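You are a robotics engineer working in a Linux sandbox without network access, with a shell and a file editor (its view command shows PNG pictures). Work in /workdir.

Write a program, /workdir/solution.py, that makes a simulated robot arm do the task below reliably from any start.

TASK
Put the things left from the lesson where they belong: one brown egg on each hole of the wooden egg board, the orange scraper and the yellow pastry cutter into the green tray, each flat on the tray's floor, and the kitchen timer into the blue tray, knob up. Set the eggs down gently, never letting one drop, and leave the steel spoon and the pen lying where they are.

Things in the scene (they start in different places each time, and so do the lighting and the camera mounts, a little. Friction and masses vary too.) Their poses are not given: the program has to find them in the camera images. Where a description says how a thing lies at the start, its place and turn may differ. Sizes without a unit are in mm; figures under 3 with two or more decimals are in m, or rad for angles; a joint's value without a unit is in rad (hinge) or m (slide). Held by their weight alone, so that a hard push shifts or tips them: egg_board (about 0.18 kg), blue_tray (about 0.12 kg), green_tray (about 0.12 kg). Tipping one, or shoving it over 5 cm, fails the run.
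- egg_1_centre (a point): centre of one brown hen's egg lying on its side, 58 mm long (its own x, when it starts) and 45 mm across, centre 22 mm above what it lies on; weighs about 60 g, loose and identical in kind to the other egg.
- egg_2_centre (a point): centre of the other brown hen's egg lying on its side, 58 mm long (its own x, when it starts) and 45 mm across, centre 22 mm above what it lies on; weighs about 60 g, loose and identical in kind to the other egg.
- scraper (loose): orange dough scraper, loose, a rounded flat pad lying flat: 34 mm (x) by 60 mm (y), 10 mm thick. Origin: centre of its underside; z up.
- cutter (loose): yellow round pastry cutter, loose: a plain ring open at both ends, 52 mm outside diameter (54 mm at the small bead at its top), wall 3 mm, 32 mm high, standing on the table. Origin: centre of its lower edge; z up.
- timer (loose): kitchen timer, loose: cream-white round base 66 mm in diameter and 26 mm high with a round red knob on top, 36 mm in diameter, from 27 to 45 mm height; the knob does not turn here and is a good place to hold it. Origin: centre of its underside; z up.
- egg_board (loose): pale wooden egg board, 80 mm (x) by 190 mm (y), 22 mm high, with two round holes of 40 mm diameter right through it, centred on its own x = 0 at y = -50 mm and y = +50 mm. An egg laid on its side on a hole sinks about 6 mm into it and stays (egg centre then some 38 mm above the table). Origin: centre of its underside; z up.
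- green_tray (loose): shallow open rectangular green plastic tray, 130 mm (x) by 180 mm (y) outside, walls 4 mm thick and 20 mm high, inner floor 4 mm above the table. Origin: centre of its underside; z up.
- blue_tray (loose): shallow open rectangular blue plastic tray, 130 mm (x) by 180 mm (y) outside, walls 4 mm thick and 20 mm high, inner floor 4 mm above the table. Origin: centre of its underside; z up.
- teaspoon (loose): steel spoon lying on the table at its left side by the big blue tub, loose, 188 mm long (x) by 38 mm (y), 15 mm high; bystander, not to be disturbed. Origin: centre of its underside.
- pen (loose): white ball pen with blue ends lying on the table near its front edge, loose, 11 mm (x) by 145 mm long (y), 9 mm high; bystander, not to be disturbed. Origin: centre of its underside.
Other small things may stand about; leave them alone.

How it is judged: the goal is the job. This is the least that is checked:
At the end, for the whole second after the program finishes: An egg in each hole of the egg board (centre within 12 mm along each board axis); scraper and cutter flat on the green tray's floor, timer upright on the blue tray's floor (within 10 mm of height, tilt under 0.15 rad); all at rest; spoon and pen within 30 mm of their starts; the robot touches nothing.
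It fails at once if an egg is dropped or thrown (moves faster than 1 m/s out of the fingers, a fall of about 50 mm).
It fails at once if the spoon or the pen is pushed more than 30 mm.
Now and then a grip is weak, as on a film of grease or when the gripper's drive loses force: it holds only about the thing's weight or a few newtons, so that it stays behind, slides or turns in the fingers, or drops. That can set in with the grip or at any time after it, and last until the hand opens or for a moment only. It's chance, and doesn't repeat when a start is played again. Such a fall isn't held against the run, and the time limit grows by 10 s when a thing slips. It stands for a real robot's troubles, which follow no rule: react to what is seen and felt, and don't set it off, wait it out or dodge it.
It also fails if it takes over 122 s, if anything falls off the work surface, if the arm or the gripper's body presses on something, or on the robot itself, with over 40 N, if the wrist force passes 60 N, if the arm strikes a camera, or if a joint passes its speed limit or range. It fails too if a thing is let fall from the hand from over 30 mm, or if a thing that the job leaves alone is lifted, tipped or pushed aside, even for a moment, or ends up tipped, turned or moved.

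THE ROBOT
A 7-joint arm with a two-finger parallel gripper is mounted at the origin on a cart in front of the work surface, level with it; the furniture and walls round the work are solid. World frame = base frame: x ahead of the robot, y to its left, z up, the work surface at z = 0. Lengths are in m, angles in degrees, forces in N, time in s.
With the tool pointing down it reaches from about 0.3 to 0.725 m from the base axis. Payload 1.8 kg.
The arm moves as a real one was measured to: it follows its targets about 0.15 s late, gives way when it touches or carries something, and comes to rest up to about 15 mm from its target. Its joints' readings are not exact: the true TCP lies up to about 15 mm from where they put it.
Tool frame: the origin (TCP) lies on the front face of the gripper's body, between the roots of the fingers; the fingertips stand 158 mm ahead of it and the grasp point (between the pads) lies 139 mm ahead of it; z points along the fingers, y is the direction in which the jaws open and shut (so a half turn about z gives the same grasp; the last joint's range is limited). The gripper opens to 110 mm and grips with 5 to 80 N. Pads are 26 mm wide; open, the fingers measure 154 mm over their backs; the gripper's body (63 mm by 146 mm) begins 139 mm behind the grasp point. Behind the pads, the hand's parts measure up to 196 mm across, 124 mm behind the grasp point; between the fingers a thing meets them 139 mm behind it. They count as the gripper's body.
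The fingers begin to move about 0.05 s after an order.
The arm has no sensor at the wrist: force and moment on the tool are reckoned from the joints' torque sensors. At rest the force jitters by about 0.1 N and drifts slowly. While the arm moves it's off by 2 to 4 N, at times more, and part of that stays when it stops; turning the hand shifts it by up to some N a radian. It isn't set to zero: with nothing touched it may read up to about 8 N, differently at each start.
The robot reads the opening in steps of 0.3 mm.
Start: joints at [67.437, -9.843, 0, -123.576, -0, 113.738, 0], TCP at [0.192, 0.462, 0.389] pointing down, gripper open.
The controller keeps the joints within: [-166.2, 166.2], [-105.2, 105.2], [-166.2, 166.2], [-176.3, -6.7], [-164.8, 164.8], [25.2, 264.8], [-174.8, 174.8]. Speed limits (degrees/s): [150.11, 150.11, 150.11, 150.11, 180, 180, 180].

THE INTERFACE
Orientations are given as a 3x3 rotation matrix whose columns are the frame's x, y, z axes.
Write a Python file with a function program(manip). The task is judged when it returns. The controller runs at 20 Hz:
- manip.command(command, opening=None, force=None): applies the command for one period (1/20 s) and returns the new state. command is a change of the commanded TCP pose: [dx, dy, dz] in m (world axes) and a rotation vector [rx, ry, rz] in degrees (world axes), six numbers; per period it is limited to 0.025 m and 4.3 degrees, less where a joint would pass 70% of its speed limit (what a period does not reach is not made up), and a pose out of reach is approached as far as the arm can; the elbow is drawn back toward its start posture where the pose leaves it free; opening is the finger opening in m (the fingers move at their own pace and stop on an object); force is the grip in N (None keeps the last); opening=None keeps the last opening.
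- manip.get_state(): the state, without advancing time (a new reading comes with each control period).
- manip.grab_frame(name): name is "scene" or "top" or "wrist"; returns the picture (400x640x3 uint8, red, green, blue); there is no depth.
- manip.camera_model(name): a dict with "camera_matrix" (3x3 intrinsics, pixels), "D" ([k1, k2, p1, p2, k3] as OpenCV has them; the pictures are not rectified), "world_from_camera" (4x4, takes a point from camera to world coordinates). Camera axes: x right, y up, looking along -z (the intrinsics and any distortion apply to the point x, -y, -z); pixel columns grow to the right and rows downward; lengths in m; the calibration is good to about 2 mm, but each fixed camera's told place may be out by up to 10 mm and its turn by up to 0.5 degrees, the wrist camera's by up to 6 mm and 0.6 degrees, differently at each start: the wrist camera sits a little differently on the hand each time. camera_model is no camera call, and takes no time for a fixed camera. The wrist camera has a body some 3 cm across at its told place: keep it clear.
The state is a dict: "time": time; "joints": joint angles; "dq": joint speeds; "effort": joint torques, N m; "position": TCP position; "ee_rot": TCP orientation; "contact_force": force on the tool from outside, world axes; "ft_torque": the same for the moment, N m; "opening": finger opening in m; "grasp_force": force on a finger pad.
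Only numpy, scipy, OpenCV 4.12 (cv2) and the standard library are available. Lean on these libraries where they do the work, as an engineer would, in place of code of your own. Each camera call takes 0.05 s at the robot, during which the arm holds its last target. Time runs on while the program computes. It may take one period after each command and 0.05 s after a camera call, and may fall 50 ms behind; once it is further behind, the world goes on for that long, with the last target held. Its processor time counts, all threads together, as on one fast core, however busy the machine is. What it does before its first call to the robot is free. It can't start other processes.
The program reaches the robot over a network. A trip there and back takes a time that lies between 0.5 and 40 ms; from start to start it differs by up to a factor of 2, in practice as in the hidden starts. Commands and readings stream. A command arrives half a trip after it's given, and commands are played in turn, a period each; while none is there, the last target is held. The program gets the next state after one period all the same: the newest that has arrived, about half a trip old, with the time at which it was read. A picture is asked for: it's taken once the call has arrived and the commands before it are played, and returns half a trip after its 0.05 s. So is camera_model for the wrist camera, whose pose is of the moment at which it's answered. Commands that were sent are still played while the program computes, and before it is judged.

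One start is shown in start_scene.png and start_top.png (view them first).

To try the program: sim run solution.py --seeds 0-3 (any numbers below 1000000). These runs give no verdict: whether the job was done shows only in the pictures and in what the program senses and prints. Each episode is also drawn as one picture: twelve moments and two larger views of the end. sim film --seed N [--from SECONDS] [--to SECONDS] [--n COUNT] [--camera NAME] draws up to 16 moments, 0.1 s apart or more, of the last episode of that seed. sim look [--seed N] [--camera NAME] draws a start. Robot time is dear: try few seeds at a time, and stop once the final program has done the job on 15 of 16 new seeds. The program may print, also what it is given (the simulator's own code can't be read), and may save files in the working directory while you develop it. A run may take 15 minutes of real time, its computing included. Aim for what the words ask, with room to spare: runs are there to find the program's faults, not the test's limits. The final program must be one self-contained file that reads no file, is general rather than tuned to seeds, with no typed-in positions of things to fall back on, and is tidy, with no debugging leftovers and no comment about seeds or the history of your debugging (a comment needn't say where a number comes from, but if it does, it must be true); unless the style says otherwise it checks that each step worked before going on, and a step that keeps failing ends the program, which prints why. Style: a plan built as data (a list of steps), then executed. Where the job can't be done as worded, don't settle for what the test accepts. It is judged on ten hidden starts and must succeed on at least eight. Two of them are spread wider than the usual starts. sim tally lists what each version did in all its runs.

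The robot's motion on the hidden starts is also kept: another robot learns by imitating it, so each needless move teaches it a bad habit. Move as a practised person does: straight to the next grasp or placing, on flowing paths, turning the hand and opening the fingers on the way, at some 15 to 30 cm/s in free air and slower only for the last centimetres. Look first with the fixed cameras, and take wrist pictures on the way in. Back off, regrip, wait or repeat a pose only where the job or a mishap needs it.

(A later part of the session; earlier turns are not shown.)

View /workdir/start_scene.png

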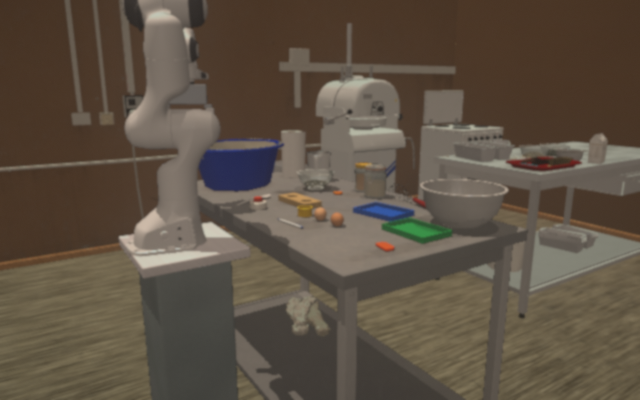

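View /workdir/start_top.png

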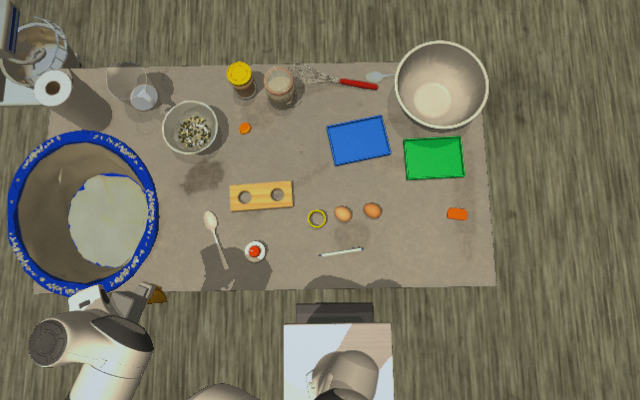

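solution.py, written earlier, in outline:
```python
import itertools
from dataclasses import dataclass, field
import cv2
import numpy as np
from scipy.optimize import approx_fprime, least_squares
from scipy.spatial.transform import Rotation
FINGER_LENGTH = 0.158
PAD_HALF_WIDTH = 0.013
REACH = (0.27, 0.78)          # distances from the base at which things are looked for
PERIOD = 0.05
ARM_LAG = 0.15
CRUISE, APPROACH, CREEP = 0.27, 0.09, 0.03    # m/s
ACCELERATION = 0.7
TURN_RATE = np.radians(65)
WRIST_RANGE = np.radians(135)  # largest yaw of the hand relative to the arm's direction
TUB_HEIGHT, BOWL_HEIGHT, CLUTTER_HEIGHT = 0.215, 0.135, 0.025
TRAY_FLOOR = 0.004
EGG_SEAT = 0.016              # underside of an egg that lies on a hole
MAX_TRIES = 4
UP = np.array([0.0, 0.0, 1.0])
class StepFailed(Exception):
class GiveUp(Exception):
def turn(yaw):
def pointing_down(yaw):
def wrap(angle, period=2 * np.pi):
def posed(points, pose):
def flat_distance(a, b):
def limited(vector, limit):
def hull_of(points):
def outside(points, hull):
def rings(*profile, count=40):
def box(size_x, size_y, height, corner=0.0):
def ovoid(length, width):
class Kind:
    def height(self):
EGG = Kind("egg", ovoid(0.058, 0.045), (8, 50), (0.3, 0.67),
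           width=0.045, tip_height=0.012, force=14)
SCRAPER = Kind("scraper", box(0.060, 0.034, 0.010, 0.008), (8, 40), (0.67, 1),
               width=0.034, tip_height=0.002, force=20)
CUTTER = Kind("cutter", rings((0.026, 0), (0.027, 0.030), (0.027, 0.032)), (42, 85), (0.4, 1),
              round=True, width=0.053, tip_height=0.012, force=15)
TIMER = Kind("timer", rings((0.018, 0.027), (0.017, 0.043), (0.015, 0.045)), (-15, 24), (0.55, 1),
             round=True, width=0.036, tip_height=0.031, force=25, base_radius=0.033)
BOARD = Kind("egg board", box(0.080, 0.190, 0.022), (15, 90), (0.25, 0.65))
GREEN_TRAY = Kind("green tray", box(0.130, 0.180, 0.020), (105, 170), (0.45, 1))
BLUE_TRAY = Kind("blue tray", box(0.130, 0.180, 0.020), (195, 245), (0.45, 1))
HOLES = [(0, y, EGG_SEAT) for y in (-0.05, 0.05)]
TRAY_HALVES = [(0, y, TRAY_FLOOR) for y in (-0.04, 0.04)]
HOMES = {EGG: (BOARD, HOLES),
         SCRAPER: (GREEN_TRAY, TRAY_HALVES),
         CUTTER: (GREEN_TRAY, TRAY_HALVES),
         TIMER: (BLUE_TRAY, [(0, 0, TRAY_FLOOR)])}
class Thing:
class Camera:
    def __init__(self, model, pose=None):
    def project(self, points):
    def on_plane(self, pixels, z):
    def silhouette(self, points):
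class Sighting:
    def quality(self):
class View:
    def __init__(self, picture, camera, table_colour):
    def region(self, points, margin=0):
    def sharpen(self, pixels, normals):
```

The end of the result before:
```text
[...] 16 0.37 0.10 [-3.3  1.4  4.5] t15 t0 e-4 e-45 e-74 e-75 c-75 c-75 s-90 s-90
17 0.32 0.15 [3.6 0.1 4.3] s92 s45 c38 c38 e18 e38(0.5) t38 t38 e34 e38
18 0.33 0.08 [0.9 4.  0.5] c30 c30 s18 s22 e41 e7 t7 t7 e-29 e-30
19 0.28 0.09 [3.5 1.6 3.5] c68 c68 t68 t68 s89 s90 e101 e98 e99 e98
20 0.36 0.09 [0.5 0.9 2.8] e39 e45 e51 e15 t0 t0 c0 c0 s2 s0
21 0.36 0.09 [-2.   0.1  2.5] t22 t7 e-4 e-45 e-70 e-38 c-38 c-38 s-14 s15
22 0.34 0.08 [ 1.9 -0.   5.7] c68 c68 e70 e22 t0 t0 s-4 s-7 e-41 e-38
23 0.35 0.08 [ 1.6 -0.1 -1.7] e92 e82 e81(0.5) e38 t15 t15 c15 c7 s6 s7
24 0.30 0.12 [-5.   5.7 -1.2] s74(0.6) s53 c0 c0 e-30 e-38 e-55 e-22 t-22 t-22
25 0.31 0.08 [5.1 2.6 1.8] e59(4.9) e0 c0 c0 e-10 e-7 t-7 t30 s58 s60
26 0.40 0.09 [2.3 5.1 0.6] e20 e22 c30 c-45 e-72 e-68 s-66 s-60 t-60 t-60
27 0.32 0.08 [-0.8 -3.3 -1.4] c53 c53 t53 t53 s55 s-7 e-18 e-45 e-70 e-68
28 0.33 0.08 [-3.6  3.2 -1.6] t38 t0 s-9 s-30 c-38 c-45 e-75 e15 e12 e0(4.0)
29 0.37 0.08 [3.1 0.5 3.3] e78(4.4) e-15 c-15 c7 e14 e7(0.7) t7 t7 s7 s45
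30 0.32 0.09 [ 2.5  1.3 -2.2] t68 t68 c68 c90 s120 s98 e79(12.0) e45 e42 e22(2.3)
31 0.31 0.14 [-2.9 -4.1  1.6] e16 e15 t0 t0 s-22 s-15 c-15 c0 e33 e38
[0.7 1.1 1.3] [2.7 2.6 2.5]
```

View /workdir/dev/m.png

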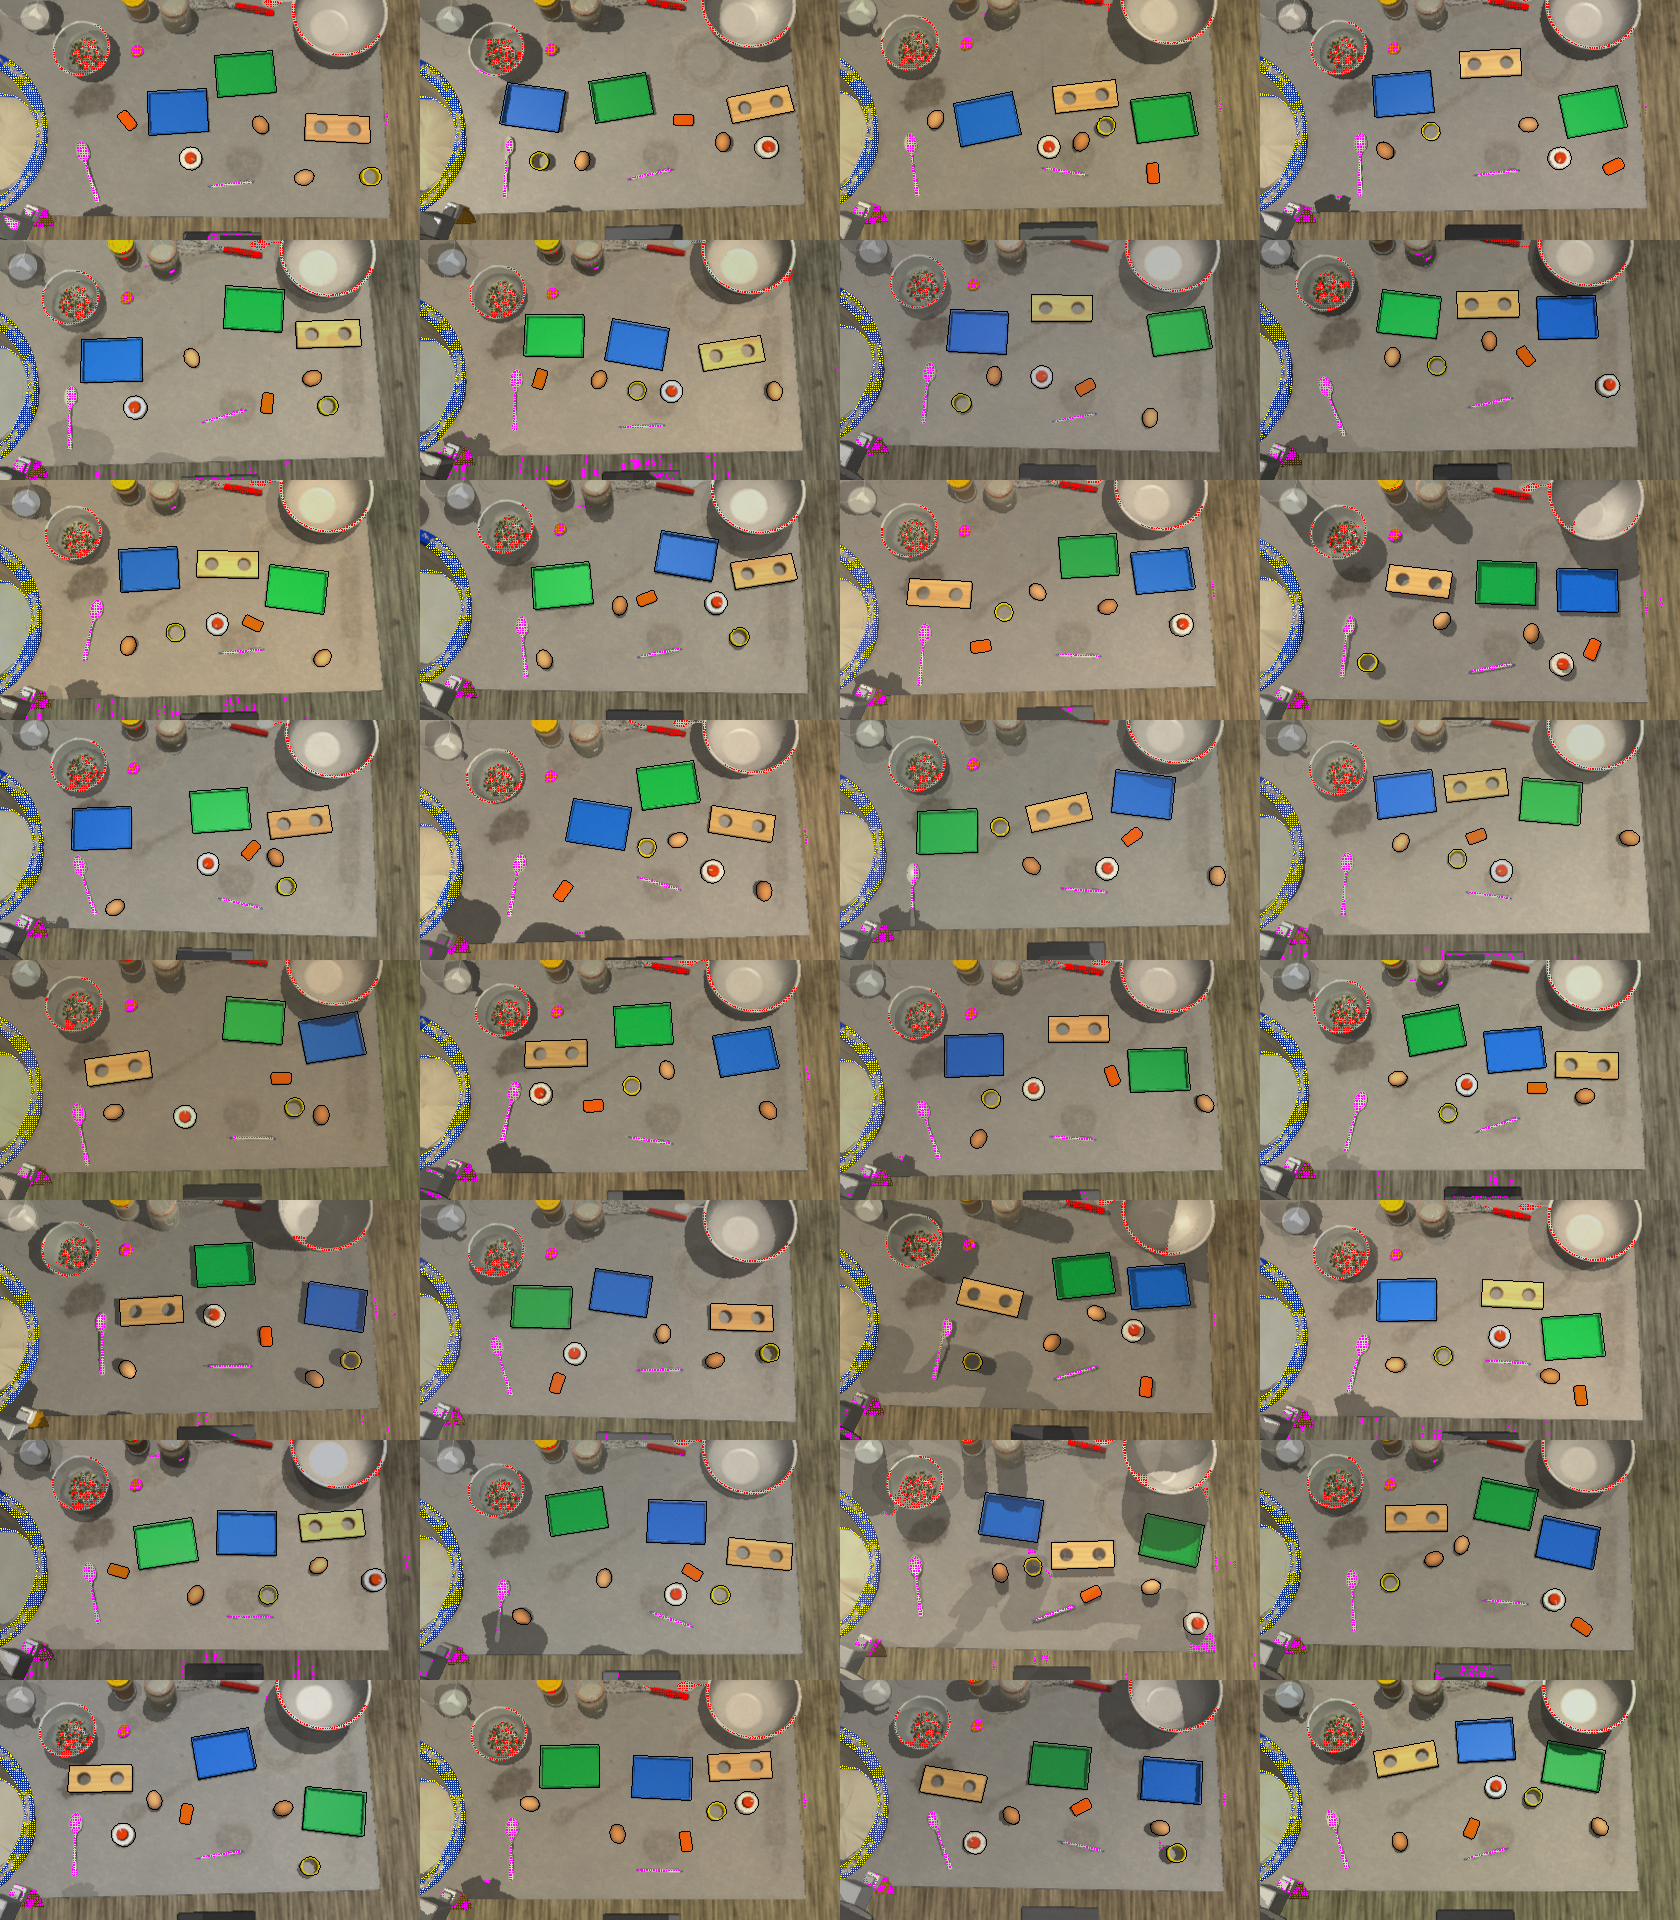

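```bash
cd /workdir; mkdir -p dev/logs; cat > dev/tail.py <<'E'

# ---- development logging
import pickle, time as _t, traceback, hashlib
np.set_printoptions(precision=1, suppress=True, linewidth=200)
_S=np.array([1e3,1e3,1e3,57.3]); L={'send':[],'loc':[],'pics':[],'ev':[],'top':[]}
_program=program
def program(manip):
    T=lambda: manip.get_state()['time']
    def ev(*a): L['ev'].append('%.2f '%T()+' '.join(map(str,a)))
    class P:
        def __getattr__(s,n): return getattr(manip,n)
        def grab_frame(s,n):
            a=manip.get_state(); im=manip.grab_frame(n); L['pics'].append((n,im,a,manip.get_state())); return im
    def after(c,n,f):
        o=getattr(c,n)
        def g(s,*a,**k):
            r=o(s,*a,**k); f(s,r,*a,**k); return r
        setattr(c,n,g)
    def before(c,n,f):
        o=getattr(c,n)
        def g(s,*a,**k):
            f(s,*a,**k); return o(s,*a,**k)
        setattr(c,n,g)
    after(Arm,'send',lambda s,r,*a,**k:L['send'].append((s.state,s.reference.copy(),s.error,s.trim+s.push)))
    E=[None]
    def fit(s,r,k,e,*a): E[0]=(e,r)
    after(View,'fit',fit)
    def loc(s,r,th,g,sp,m,hidden=0):
        L['loc'].append(dict(i=len(L['pics'])-1,cam=vars(s.camera),kind=th.kind.name,thr=th.threshold,guess=g,spread=sp,margin=m,edge=E[0] and E[0][0],pose=E[0] and E[0][1].pose.copy(),ok=r is not None,hid=np.packbits(s.hidden|hidden)))
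        q=E[0] and E[0][1]
        ev('   loc',th.kind.name,*(['NONE'] if q is None else [q.pose*_S,(q.pose-g)*_S,'%.2f %.2f'%(q.agreement,q.coverage),'' if r else 'REJECT'])); E[0]=None
    before(View,'locate',lambda *a,**k:E.__setitem__(0,None)); after(View,'locate',loc)
    after(View,'search',lambda s,r,k,*a,**kw: T()>1.5 and ev('   search',k.name,L['pics'][-1][0],[(q.pose*_S,round(q.quality,2)) for q in r]))
    for n in ('pick','place'): before(Job,n,lambda s,st:ev(st.action,st.item.kind.name,round(st.yaw*57.3),st.opening))
    after(Job,'pick',lambda s,r,st:ev('  gripped',s.arm.hand*_S,'inhand',s.in_hand*_S,'w %.1f f %.1f'%(s.grip_width*1e3,s.arm.state['grasp_force'])))
    before(Arm,'ease_off',lambda s,*a:ev('  ease',s.hand*_S,'ref',s.reference*_S,np.array([x[0]['contact_force'][2] for x in L['send'][-6:]])))
    before(Job,'run',lambda s:L.update(mount=s.wrist.mount,colour=s.table.colour,model=s.wrist.model,things=[(t.kind.name,t.pose.copy()) for t in s.table.things()]))
    try: _program(P())
    except Exception: traceback.print_exc(); print(traceback.format_exc())
    ev('end'); L['final']=manip.grab_frame('top')
    tag=hashlib.md5(manip.camera_model('top')['world_from_camera'].tobytes()).hexdigest()[:4]
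    pickle.dump(L,open(f'/workdir/dev/logs/{tag}.pkl','wb')); open(f'/workdir/dev/logs/{tag}.txt','w').write('\n'.join(L['ev'])+'\n'); print('log',tag)
E
cat > dev/run.sh <<'E'
cd /workdir; cat solution.py dev/tail.py > dev/logged.py; sim run dev/logged.py --seeds $1
E
cat > dev/show.py <<'E'
import sys,pickle;sys.path.insert(0,'/workdir')
from solution import *
K={k.name:k for k in (EGG,SCRAPER,CUTTER,TIMER,BOARD,GREEN_TRAY,BLUE_TRAY)}
def cam(l):
    c=Camera.__new__(Camera);vars(c).update(l['cam']);return c
if __name__=='__main__':
    L=pickle.load(open(f'dev/logs/{sys.argv[1]}.pkl','rb'));ims=[p[1][:,:,::-1].copy() for p in L['pics']]
    for l in L['loc']:
        im=ims[l['i']];h=np.unpackbits(l['hid']).reshape(400,640);cv2.drawContours(im,cv2.findContours(h,1,1)[0],-1,(255,255,0))
        if l['pose'] is not None:
            cv2.polylines(im,[cam(l).silhouette(posed(K[l['kind']].shape,l['pose'])).round().astype('i')],True,(255,255,255) if l['ok'] else (0,0,255))
            for e in l['edge']:cv2.circle(im,tuple(e.round().astype(int)),1,(255,0,255),-1)
    for im,p in zip(ims,L['pics']):cv2.putText(im,'%.1f'%p[3]['time'],(5,25),0,.9,(0,255,255),2)
    a,b=map(float,sys.argv[2:4]) if len(sys.argv)>2 else (1,999)
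    ims=[im for im,p in zip(ims,L['pics']) if a<=p[3]['time']<=b][:27]+[L['final'][:,:,::-1]];ims=[cv2.resize(i,(480,300),interpolation=cv2.INTER_AREA) for i in ims];ims+=[ims[0]*0]*(-len(ims)%4)
    cv2.imwrite('dev/m.png',np.vstack([np.hstack(ims[i:i+4]) for i in range(0,len(ims),4)]))
E
time bash dev/run.sh 0; cat dev/logs/*.txt; python3 dev/show.py $(basename dev/logs/*.txt .txt)
```

View /workdir/dev/m.png

```text
seed 0: ran (5.69 s, 0.34 s of it while the program computed)
  peaks (forces smoothed over 0.04 s; joint_speed as a share of its limit): {'wrist_N': 4.39, 'joint_speed': 0.19}
  printed:
    pick timer: the fingers closed to 59 mm
    stopped: no recovery yet
    log cd0c
seed 0 drawn, picture: /workdir/pics/film_34_0.png
1 run
0.48 pick timer 45 0.062
2.20    loc timer [429.  100.3 -12.  -97.2] [  1.9  -8.9 -12.    7.5] 1.00 0.61 
2.57    loc timer [ 427.   103.1  -11.4 -107.1] [-2.   2.8  0.7 -2.3] 1.00 1.00 
4.32 end

real	0m16.568s
user	0m0.031s
sys	0m0.012s
```

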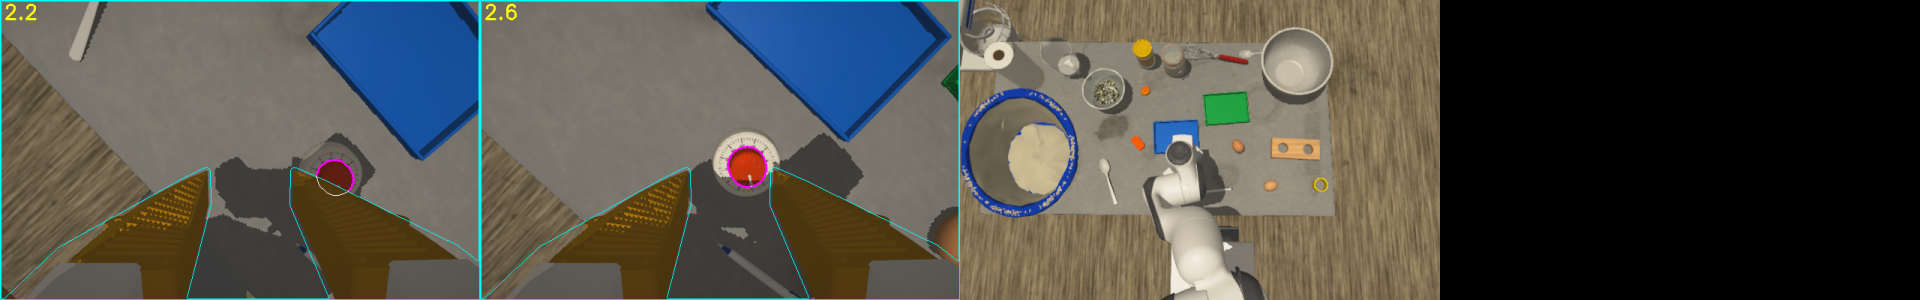

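```bash
cd /workdir; cat > dev/trace.py <<'E'
import sys,pickle;sys.path.insert(0,'/workdir')
from solution import *
np.set_printoptions(precision=1,suppress=True,linewidth=200)
L=pickle.load(open(f'dev/logs/{sys.argv[1]}.pkl','rb'));S=[1e3,1e3,1e3,57.3]
for s,r,e,t in L['send']:
    if float(sys.argv[2])<=s['time']<=float(sys.argv[3]):print('%.2f'%s['time'],r*S,hand_pose(tool_frame(s))*S,'e',e*1e3,'tr',t*1e3,'F',s['contact_force'],'%.1f %.1f'%(s['opening']*1e3,s['grasp_force']))
E
python3 dev/trace.py cd0c 1.9 5
cp solution.py dev/exp2.py; cat >> dev/exp2.py <<'E'
import pickle
def program(manip):
    j=Job(manip);out=[];j.arm.opening=.1
    for th in sorted(j.table.things(),key=lambda t:-t.pose[1]):
        for d in ([(-.05,.07,.075),(-.05,-.07,.075),(0,0,.065)] if th.kind.width else [(-.05,0,.075)]):
            j.arm.move(np.r_[th.pose[:3]+d,0],.075);j.arm.pause(3)
            out.append((th.kind.name,th.pose,th.threshold,manip.grab_frame('wrist'),manip.get_state()))
    pickle.dump((out,j.wrist.mount,j.wrist.model,j.table.colour),open('/workdir/dev/exp2.pkl','wb'))
E
sim run dev/exp2.py --seeds 0
cat > dev/e.py <<'E'
import sys;sys.path.insert(0,'dev')
from show import *
np.set_printoptions(precision=2,suppress=True,linewidth=200);S=[1e3,1e3,1e3,57.3]
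out,mount,model,col=pickle.load(open('dev/exp2.pkl','rb'));G={};ims=[]
of=View.fit;E=[0]
def g(s,k,e,*a):E[0]=e;return of(s,k,e,*a)
View.fit=g
def view(im,T,o):
    v=View(im,Camera(model,T@mount),col)
    for sd in(-1,1):v.hidden|=v.region(finger_points(o,sd)@T[:3,:3].T+T[:3,3],3)
    return v
for n,p,thr,im,s in out:
    v=view(im,tool_frame(s),s['opening'])
    r=v.locate(Thing(K[n],p,thr),p,(.03,.03,.03,.5),60);print(n,r and (r.pose*S,r.agreement,r.coverage))
    if K[n].width and r:
        G.setdefault((n,p[0]),[]).append((v.camera,E[0],r.pose));c=E[0].mean(0).astype(int)
        z=cv2.resize(cv2.getRectSubPix(im,(111,111),tuple(map(float,c)))[:,:,::-1],None,fx=3,fy=3,interpolation=0)
        for e in E[0]:cv2.circle(z,tuple(((e-c+55)*3+1).round().astype(int)),0,(255,255,0))
        ims.append(z)
ims+=[ims[0]*0]*(-len(ims)%6);cv2.imwrite('dev/m.png',np.vstack([np.hstack(ims[i:i+6]) for i in range(0,len(ims),6)]))
def egg(q):
    P=ovoid(q[0],q[1])-UP*q[1]/2;P[:,1:]*=1-q[2]*10*P[:,:1]/(q[0]/2);return P+UP*.0225
F={'egg':(egg,[.058,.045,.001]),'timer':(lambda q:rings((q[0],.027),(q[1],.043),(q[1]-.002,.045)),[.018,.017]),'cutter':(lambda q:rings((q[0],0),(q[1],.030),(q[1],.032)),[.026,.027]),'scraper':(lambda q:box(q[0],q[1],.01,q[2]),[.06,.034,.008])}
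for (n,_),o in G.items():
    f,q=F[n]
    r=least_squares(lambda x:np.concatenate([outside(e,c.silhouette(posed(f(x[4:]),x[:4])))[0] for c,e,_ in o]),np.r_[o[-1][2],q],x_scale='jac',loss='soft_l1',f_scale=.5)
    print(n,r.x[:4]*S,r.x[4:]*1e3,r.fun.std())
log,pics=pickle.load(open('dev/exp1.pkl','rb'))
p=[o for o in out if o[0]=='egg'][0]
for _,im,_,a,b,_ in pics[2:7]:
  for sh in (0,.25,.5,1):
    r=view(im,tool_frame(a)*(1-sh)+sh*tool_frame(b),.11).locate(Thing(EGG,p[1],p[2]),p[1],(.03,.03,.0001,.5),60);print(sh,r.pose[:2]*1e3,end='  ')
  print()
E
python3 dev/e.py
```

View /workdir/dev/m.png

```text
1.93 [372.  191.6 130.5  49.8] [353.9 221.9 143.3  51.3] e [-4.6  2.2  0.2] tr [-2.7 -2.8  3.1] F [ 5.7  3.3 -6.5] 62.1 0.0
1.98 [379.1 180.9 126.6  49. ] [359.2 212.2 140.4  50.6] e [-3.5  1.9 -0.9] tr [-3.1 -2.4  2.5] F [ 6.   4.  -6.7] 62.1 0.0
2.03 [386.3 170.2 122.6  48.2] [363.9 202.8 137.3  49.8] e [-1.5  0.9 -1.9] tr [-2.9 -2.4  1.7] F [ 5.   4.5 -7. ] 62.1 0.0
2.08 [393.2 159.9 118.5  47.5] [368.6 193.4 134.2  49.1] e [ 0.9 -0.4 -2.8] tr [-1.8 -2.9  0.8] F [ 4.1  3.8 -6.9] 62.1 0.0
2.13 [399.5 150.4 114.3  46.8] [373.6 183.8 131.1  48.4] e [ 3.4 -1.8 -3.7] tr [-0.1 -3.8 -0.3] F [ 4.   4.3 -7.6] 62.1 0.0
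2.25 [405.9 138.8 106.1  46.2] [388.3 160.  122.7  46.6] e [ 5.5 -2.9 -4.6] tr [ 1.7 -4.7 -1.4] F [ 4.3  2.1 -6.4] 62.1 0.0
2.30 [411.6 129.   98.8  45.8] [394.  151.2 119.   46.1] e [ 6.9 -3.2 -5.6] tr [ 3.3 -5.5 -2.5] F [ 4.2  2.1 -6.2] 62.1 0.0
2.35 [416.5 120.7  92.4  45.5] [398.6 144.4 115.1  45.7] e [ 6.4 -2.4 -5.8] tr [ 4.4 -5.7 -3.5] F [ 4.5  2.7 -5.9] 62.1 0.0
2.40 [420.7 113.8  86.5  45.3] [403.5 137.7 110.3  45.4] e [ 4.6 -0.6 -5.5] tr [ 4.7 -5.3 -4.4] F [ 3.9  4.1 -5.9] 62.1 0.0
2.45 [424.1 108.3  80.7  45.1] [408.8 129.7 104.1  45.1] e [ 2.4  1.2 -4.2] tr [ 4.5 -4.5 -4.8] F [ 4.4  3.9 -5.3] 62.1 0.0
2.50 [426.7 104.2  75.   45.1] [414.2 120.7  96.8  44.9] e [ 2.7 -0.8 -5.3] tr [ 4.7 -4.7 -5.8] F [ 5.4  2.4 -6.5] 62.1 0.0
2.62 [427.6 102.7  69.6  45. ] [423.6 101.3  78.4  44.5] e [ 2.3  0.  -4.3] tr [ 4.9 -4.6 -6.4] F [ 6.6  1.1 -6.8] 62.1 0.0
2.67 [427.7 102.3  64.6  45. ] [425.9  96.5  71.9  44.4] e [1.3 5.7 0.4] tr [ 4.7 -2.1 -5.1] F [ 6.2  0.8 -7.5] 62.1 0.0
2.72 [427.5 102.6  60.   45. ] [427.5  94.5  66.9  44.4] e [0.9 7.5 2.4] tr [ 4.6  0.  -3.6] F [ 5.8  1.6 -7.3] 62.1 0.0
2.77 [427.3 102.8  59.3  45. ] [428.6  94.5  63.1  44.4] e [-0.3  8.9  5. ] tr [ 4.1  1.9 -1.9] F [ 6.   1.7 -6.9] 62.1 0.0
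2.82 [427.2 102.9  58.6  45. ] [429.2  96.   59.9  44.5] e [-1.1  8.2  6.6] tr [ 3.6  2.9 -0.3] F [ 5.9  1.3 -6.7] 62.1 0.0
2.87 [427.1 103.   57.9  45. ] [429.   98.4  57.5  44.6] e [-1.4  6.3  4.7] tr [3.1 3.5 0.4] F [ 5.3  1.2 -7. ] 62.1 0.0
2.92 [427.1 103.   57.2  45. ] [428.4 101.4  56.2  44.8] e [-1.5  4.1  2.5] tr [2.6 3.5 0.3] F [ 5.8  2.2 -7.2] 62.1 0.0
2.97 [427.  103.1  52.7  45. ] [428.1 104.4  56.1  45. ] e [-1.1  1.3  3.1] tr [2.4 2.7 0.7] F [ 5.8  2.8 -6.4] 62.1 0.0
3.02 [427.  103.1  48.2  45. ] [428.  106.6  56.4  45.1] e [-0.9 -1.5  2.5] tr [2.4 1.2 1. ] F [ 5.7  3.  -6.1] 62.1 0.0
3.07 [427.  103.1  43.7  45. ] [427.8 107.7  56.5  45.1] e [-0.9 -3.7  1.5] tr [ 2.2 -0.6  0.9] F [ 6.1  3.2 -6.4] 62.1 0.0
3.12 [427.  103.1  39.2  45. ] [427.6 107.3  56.   45. ] e [-0.8 -4.6  0.7] tr [ 2.1 -2.2  0.6] F [ 6.5  3.1 -5.9] 62.1 0.0
3.17 [427.  103.1  34.7  45. ] [427.3 105.9  54.2  44.8] e [-0.5 -4.2 -3.2] tr [ 2.1 -3.3 -1.1] F [ 6.5  3.  -5.8] 62.1 0.0
3.22 [427.  103.1  30.3  45. ] [426.8 103.8  51.1  44.7] e [-0.3 -2.8 -6. ] tr [ 2.2 -3.5 -3.3] F [ 6.4  2.6 -5.1] 62.1 0.0
3.27 [427.  103.1  26.4  45. ] [426.3 101.4  46.6  44.6] e [ 0.1 -0.7 -7.3] tr [ 2.4 -3.  -5.3] F [ 6.2  2.3 -4.6] 62.1 0.0
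3.32 [427.  103.1  23.4  45. ] [425.6  99.4  40.9  44.6] e [ 0.7  1.7 -7.3] tr [ 2.7 -1.8 -6.8] F [ 5.6  2.  -5.1] 62.1 0.0
3.37 [427.  103.1  21.4  45. ] [424.9  98.2  34.5  44.5] e [ 1.4  3.7 -6.2] tr [ 3.2 -0.3 -7.7] F [ 5.   0.9 -5.5] 62.1 0.0
3.42 [427.  103.1  20.5  45. ] [424.4  98.1  28.   44.5] e [ 2.1  4.9 -4.2] tr [ 3.8  1.2 -7.8] F [ 4.4  1.4 -4.3] 62.1 1.3
3.47 [427.  103.1  19.6  45. ] [424.2  99.5  22.6  44.5] e [ 2.6  5.1 -1.5] tr [ 4.5  2.5 -7.2] F [ 4.2  0.7 -3.4] 62.1 1.6
3.52 [427.  103.1  19.6  45. ] [425.  101.2  18.2  44.6] e [2.7 3.7 0.8] tr [ 5.2  3.  -6. ] F [ 4.2  2.5 -5.5] 62.1 0.3
3.57 [427.  103.1  19.6  45. ] [425.6 102.8  14.8  44.7] e [2.  2.  3.2] tr [ 5.4  2.9 -4.3] F [ 3.8  2.2 -5.1] 62.1 0.8
3.62 [427.  103.1  19.6  45. ] [426.4 104.3  12.9  44.8] e [1.4 0.3 5.7] tr [ 5.5  2.3 -2.1] F [ 3.5  2.  -5.2] 62.1 1.1
3.67 [427.  103.1  19.6  45. ] [427.4 105.3  12.7  44.9] e [ 0.6 -1.1  6.7] tr [ 5.3  1.4 -0.2] F [ 3.4  2.5 -5.6] 62.1 1.2
3.72 [427.  103.1  19.6  45. ] [429.  105.9  13.6  44.9] e [-0.5 -2.1  6.9] tr [4.8 0.5 1.2] F [ 3.8  3.2 -7.9] 62.1 0.9
3.77 [427.  103.1  19.6  45. ] [430.7 106.   14.5  44.8] e [-2.  -2.8  6.1] tr [ 3.9 -0.4  2.2] F [ 4.1  3.1 -7.9] 62.1 0.9
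3.82 [427.  103.1  19.6  45. ] [432.2 105.5  15.3  44.7] e [-3.7 -2.9  5.1] tr [ 2.6 -1.   2.7] F [ 4.7  2.8 -7.7] 62.1 0.9
3.87 [427.  103.1  19.6  45. ] [433.2 104.7  15.7  44.6] e [-5.2 -2.4  4.4] tr [ 1.1 -1.4  3.1] F [ 4.4  2.6 -7.8] 62.1 0.9
3.92 [427.  103.1  19.6  45. ] [433.6 103.7  15.8  44.5] e [-6.2 -1.5  3.9] tr [-0.4 -1.4  3.4] F [ 3.9  2.5 -8.2] 62.1 0.9
3.97 [427.  103.1  19.6  45. ] [433.8 102.8  15.8  44.4] e [-6.6 -0.5  3.8] tr [-1.7 -1.1  3.7] F [ 4.   2.5 -8. ] 62.1 0.9
4.02 [427.  103.1  19.6  45. ] [433.8 102.4  15.8  44.4] e [-6.8  0.3  3.8] tr [-2.8 -0.7  4.2] F [ 4.2  2.7 -7.8] 62.1 0.9
4.07 [427.  103.1  19.6  45. ] [433.5 102.5  15.9  44.4] e [-6.8  0.7  3.8] tr [-3.9 -0.3  4.6] F [ 4.4  2.9 -7.5] 62.1 0.9
4.12 [427.  103.1  19.6  45. ] [432.7 103.   15.9  44.5] e [-6.5  0.6  3.8] tr [-3.9 -0.3  4.6] F [ 4.7  2.5 -7.8] 62.1 0.9
4.17 [427.  103.1  19.6  45. ] [431.7 103.8  16.   44.6] e [-5.7  0.1  3.7] tr [-3.9 -0.3  4.6] F [ 4.4  2.9 -7.8] 59.4 24.9
4.22 [427.  103.1  19.6  45. ] [430.7 104.6  16.3  44.7] e [-4.7 -0.6  3.6] tr [-3.9 -0.3  4.6] F [ 4.9  3.3 -7.7] 59.4 24.8
4.27 [427.  103.1  19.6  45. ] [430.  105.2  16.6  44.7] e [-3.8 -1.5  3.3] tr [-3.9 -0.3  4.6] F [ 5.   2.9 -7.8] 59.4 24.8
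4.32 [427.  103.1  19.6  45. ] [429.6 105.6  17.   44.8] e [-3.  -2.1  3. ] tr [-3.9 -0.3  4.6] F [ 5.   3.1 -8. ] 59.4 24.8
seed 0: ran (29.92 s, 0.23 s of it while the program computed)
  peaks (forces smoothed over 0.04 s; joint_speed as a share of its limit): {'wrist_N': 2.33, 'joint_speed': 0.41}
seed 0 drawn, picture: /workdir/pics/film_35_0.png
1 run
scraper (array([543.78, 299.25,  -5.56,  39.92]), np.float64(0.8301886792452831), np.float64(1.0))
scraper (array([544.71, 303.24,  -4.58,  40.77]), np.float64(0.7884615384615384), np.float64(1.0))
scraper (array([543.37, 300.65,  -4.31,  40.38]), np.float64(0.7961165048543689), np.float64(1.0))
blue tray (array([570.71, 146.06,   2.81,   2.65]), np.float64(1.0), np.float64(1.0))
timer (array([ 427.04,  104.79,   -7.21, -109.16]), np.float64(0.9883720930232558), np.float64(1.0))
timer (array([ 428.31,  107.26,   -7.93, -109.53]), np.float64(1.0), np.float64(1.0))
timer (array([425.7 , 105.82,  -7.4 , -94.69]), np.float64(0.9761904761904762), np.float64(1.0))
green tray (array([688.62, -61.67,   3.39,   4.17]), np.float64(0.9929078014184397), np.float64(1.0))
egg (array([ 527.18, -106.51,   -1.11,   35.09]), np.float64(0.9912280701754386), np.float64(1.0))
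egg (array([ 527.75, -105.16,   -1.15,   37.25]), np.float64(0.9385964912280702), np.float64(1.0))
egg (array([ 526.83, -105.58,   -0.82,   36.31]), np.float64(0.9734513274336283), np.float64(1.0))
egg (array([ 369.2 , -234.09,   -4.43,  -75.06]), np.float64(0.9385964912280702), np.float64(1.0))
egg (array([ 368.63, -231.02,   -6.98,  -74.88]), np.float64(0.9821428571428571), np.float64(1.0))
egg (array([ 367.87, -232.71,   -5.14,  -76.  ]), np.float64(0.9545454545454546), np.float64(1.0))
egg board (array([ 516.11, -339.33,    3.9 ,   -3.53]), np.float64(1.0), np.float64(1.0))
cutter (array([ 369.87, -428.73,    3.37,   15.42]), np.float64(0.9848484848484849), np.float64(1.0))
cutter (array([ 369.99, -428.79,    4.6 ,   21.12]), np.float64(1.0), np.float64(1.0))
cutter (array([ 369.82, -428.57,    3.78,   18.31]), np.float64(0.9763779527559056), np.float64(1.0))
scraper [544.73 301.39   1.42  40.34] [58.73 32.95  8.84] 1.1676644990063685
timer [427.73 106.17  -0.14 -88.92] [17.97 15.94] 0.7938483402624792
egg [ 528.27 -105.1     1.46   36.13] [57.51 44.51  9.9 ] 0.35973499659807445
egg [ 369.75 -233.15    0.67  -74.93] [56.99 43.78  9.41] 0.33489022404024293
cutter [ 369.85 -428.6     2.08   17.28] [25.53 27.5 ] 0.2078165479266286
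0 [ 528.19 -106.96]  0.25 [ 528.15 -107.  ]  0.5 [ 528.11 -107.05]  1 [ 528.03 -107.13]  
0 [ 528.02 -105.32]  0.25 [ 528.22 -107.31]  0.5 [ 528.42 -109.29]  1 [ 528.83 -113.26]  
0 [ 527.94 -103.1 ]  0.25 [ 528.31 -107.18]  0.5 [ 528.68 -111.26]  1 [ 529.43 -119.3 ]  
0 [ 527.65 -103.25]  0.25 [ 527.96 -107.07]  0.5 [ 528.27 -110.89]  1 [ 528.9  -118.55]  
0 [ 527.51 -107.28]  0.25 [ 527.52 -107.25]  0.5 [ 527.54 -107.24]  1 [ 527.55 -107.2 ]
```

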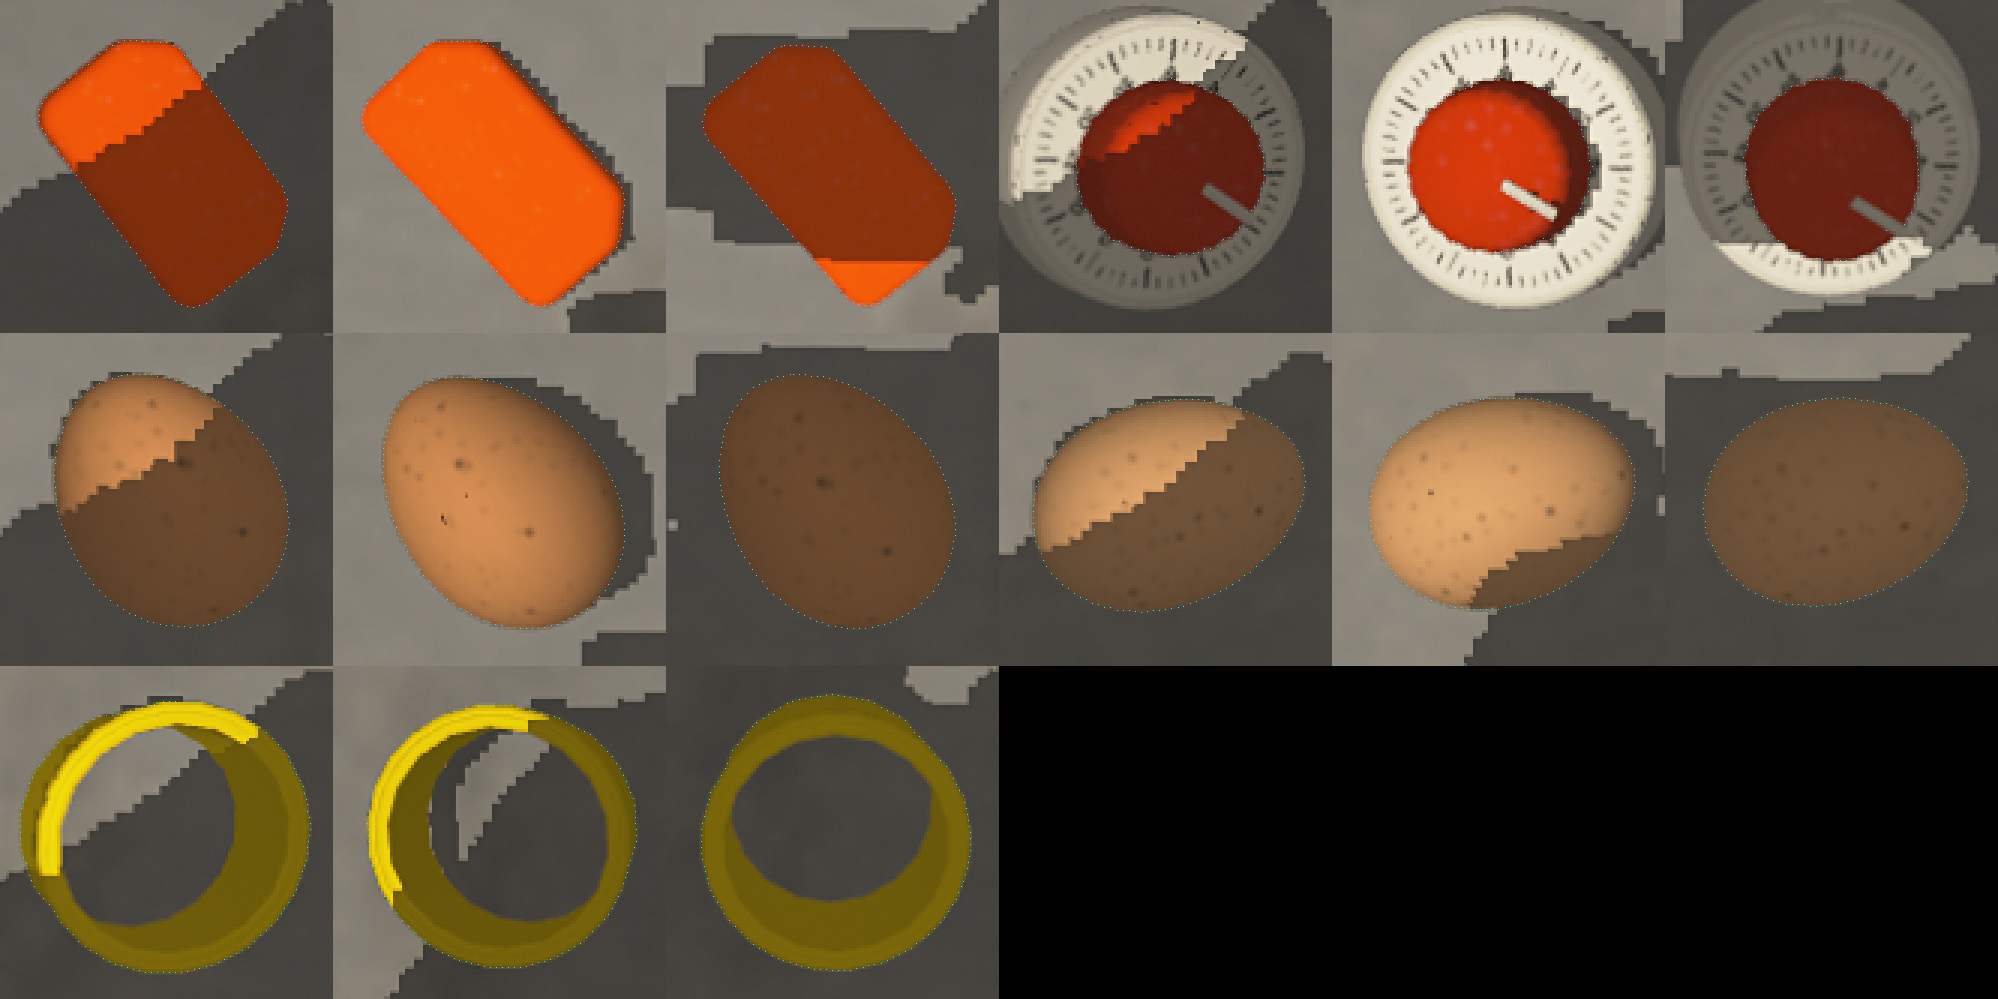

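```bash
cd /workdir; cat > dev/f.py <<'E'
exec(open('dev/e.py').read().split("F={")[0].replace("print(n,r and","(n,r and"))
def scr(q):
    o=np.array([(.03,q[0]),(q[1],q[2]),(q[3],q[4]),(-.03,q[5])]);o=np.r_[o,o*[1,-1]];b=q[6]
    return np.vstack([np.c_[o*s,np.full(8,z)] for s,z in((1-b/np.array([.03,.017]),0),(1,.002),(1,.008),(1-b/np.array([.03,.017]),.01))])*[q[7]*100,1,1]
F={'egg':(egg,[.058,.045,.001]),'timer':(lambda q:rings((q[0],.027),(q[1],.042),(q[2],.045)),[.018,.016,.015]),'scraper':(scr,[.008,.022,.015,-.022,.017,.009,.001,.01])}
for (n,_),o in G.items():
    if n not in F:continue
    f,q=F[n]
    r=least_squares(lambda x:np.concatenate([outside(e,c.silhouette(posed(f(x[7:]),np.r_[x[2*i:2*i+2],.003,x[6]])))[0] for i,(c,e,_) in enumerate(o)]),np.r_[np.tile(o[-1][2][:2],3),o[-1][2][3],q],x_scale=1e-3,loss='cauchy',f_scale=.7)
    print(n,r.x[:7]*1e3,r.x[7:]*1e3,np.median(abs(r.fun)),np.mean(abs(r.fun)<1))
E
python3 dev/f.py
cat > dev/g.py <<'E'
exec(open('dev/c.py').read().split("E=[];V=[]")[0])
np.set_printoptions(precision=3)
t=np.array([l[2]['time'] for l in log]);V=np.radians([l[2]['dq'] for l in log]);A=np.gradient(V,t,axis=0)
ok=~((t>18.7)&(t<20.5))&~((t>4.8)&(t<6))
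E=np.array([np.r_[P-s['position'],Rot.from_matrix(R@s['ee_rot'].T).as_rotvec()] for P,R,s in log])
Z=np.array([l[2]['ee_rot'][:,2] for l in log]);E[:,:3]+=np.cross(E[:,3:],Z*.158)
J=np.array([jac(s['joints'],s['position']+.158*s['ee_rot'][:,2])[0] for _,_,s in log])
for off in (-.0835,0):
  Jf=np.array([jac(s['joints'],s['position']+off*s['ee_rot'][:,2])[0] for _,_,s in log]);Jt=Jf.transpose(0,2,1)
  sg=np.tanh(V/.004)
  mv=ok&(np.abs(V[:,[1,3,5]]).min(1)>.006)
  def pred(x):
    K=Jt@np.diag([x[0]]*3+[x[1]]*3)@Jf+np.diag([40,30,50,25,35,25,10]);Dm=Jt@np.diag([37]*3+[2]*3)@Jf+np.diag([4,6,5,5,3,2,1])
    tau=x[2]*(Dm@V[...,None])[...,0]+x[4:11]*sg+x[11]*(Jt[:,:,:3]@Jf[:,:3]@A[...,None])[...,0]
    return (J@(np.linalg.solve(K,tau[...,None])+x[3]*V[...,None]))[...,0]
  r=least_squares(lambda x:((pred(x)-E)[mv]*[1e3,1e3,1e3,200,200,100]).ravel(),[750,15,1,.03]+[.5]*7+[5],x_scale='jac',loss='soft_l1')
  print(off,mv.sum(),r.x,r.fun.reshape(-1,6).std(0))
v=(J@V[...,None])[...,0];print(((E-.15*v)[mv]*1e3).std(0))
E
python3 dev/g.py
```

```text
scraper [544.54 301.53 545.62 301.74 545.12 300.83 702.94] [  8.21  22.26  16.74 -21.78  16.81   8.54   1.     9.91] 0.198849198924421 0.8562300319488818
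timer [  427.79   107.23   428.87   105.14   428.39   106.31 -1675.64] [17.74 15.98 12.69] 0.20719711856987733 0.99609375
egg [ 528.22 -104.75  528.72 -105.56  528.62 -104.85  631.44] [57.18 44.24  9.68] 0.12554519334287306 1.0
egg [  370.09  -232.61   369.94  -233.84   370.31  -232.78 -1308.4 ] [56.54 43.39  9.73] 0.16601599610682172 1.0
-0.0835 69 [668.711  14.682   1.217   0.057   0.652   1.156   0.709   0.683   1.063   0.759   0.248   8.521] [1.31  1.601 1.181 1.229 0.862 1.342]
0 69 [517.247  13.041   1.135   0.05    0.592   0.774   0.417   0.518   1.126   0.913   0.277   7.061] [1.628 1.473 1.601 1.21  0.885 1.242]
[ 4.312  2.61   3.741 14.731 22.041 23.755]
```

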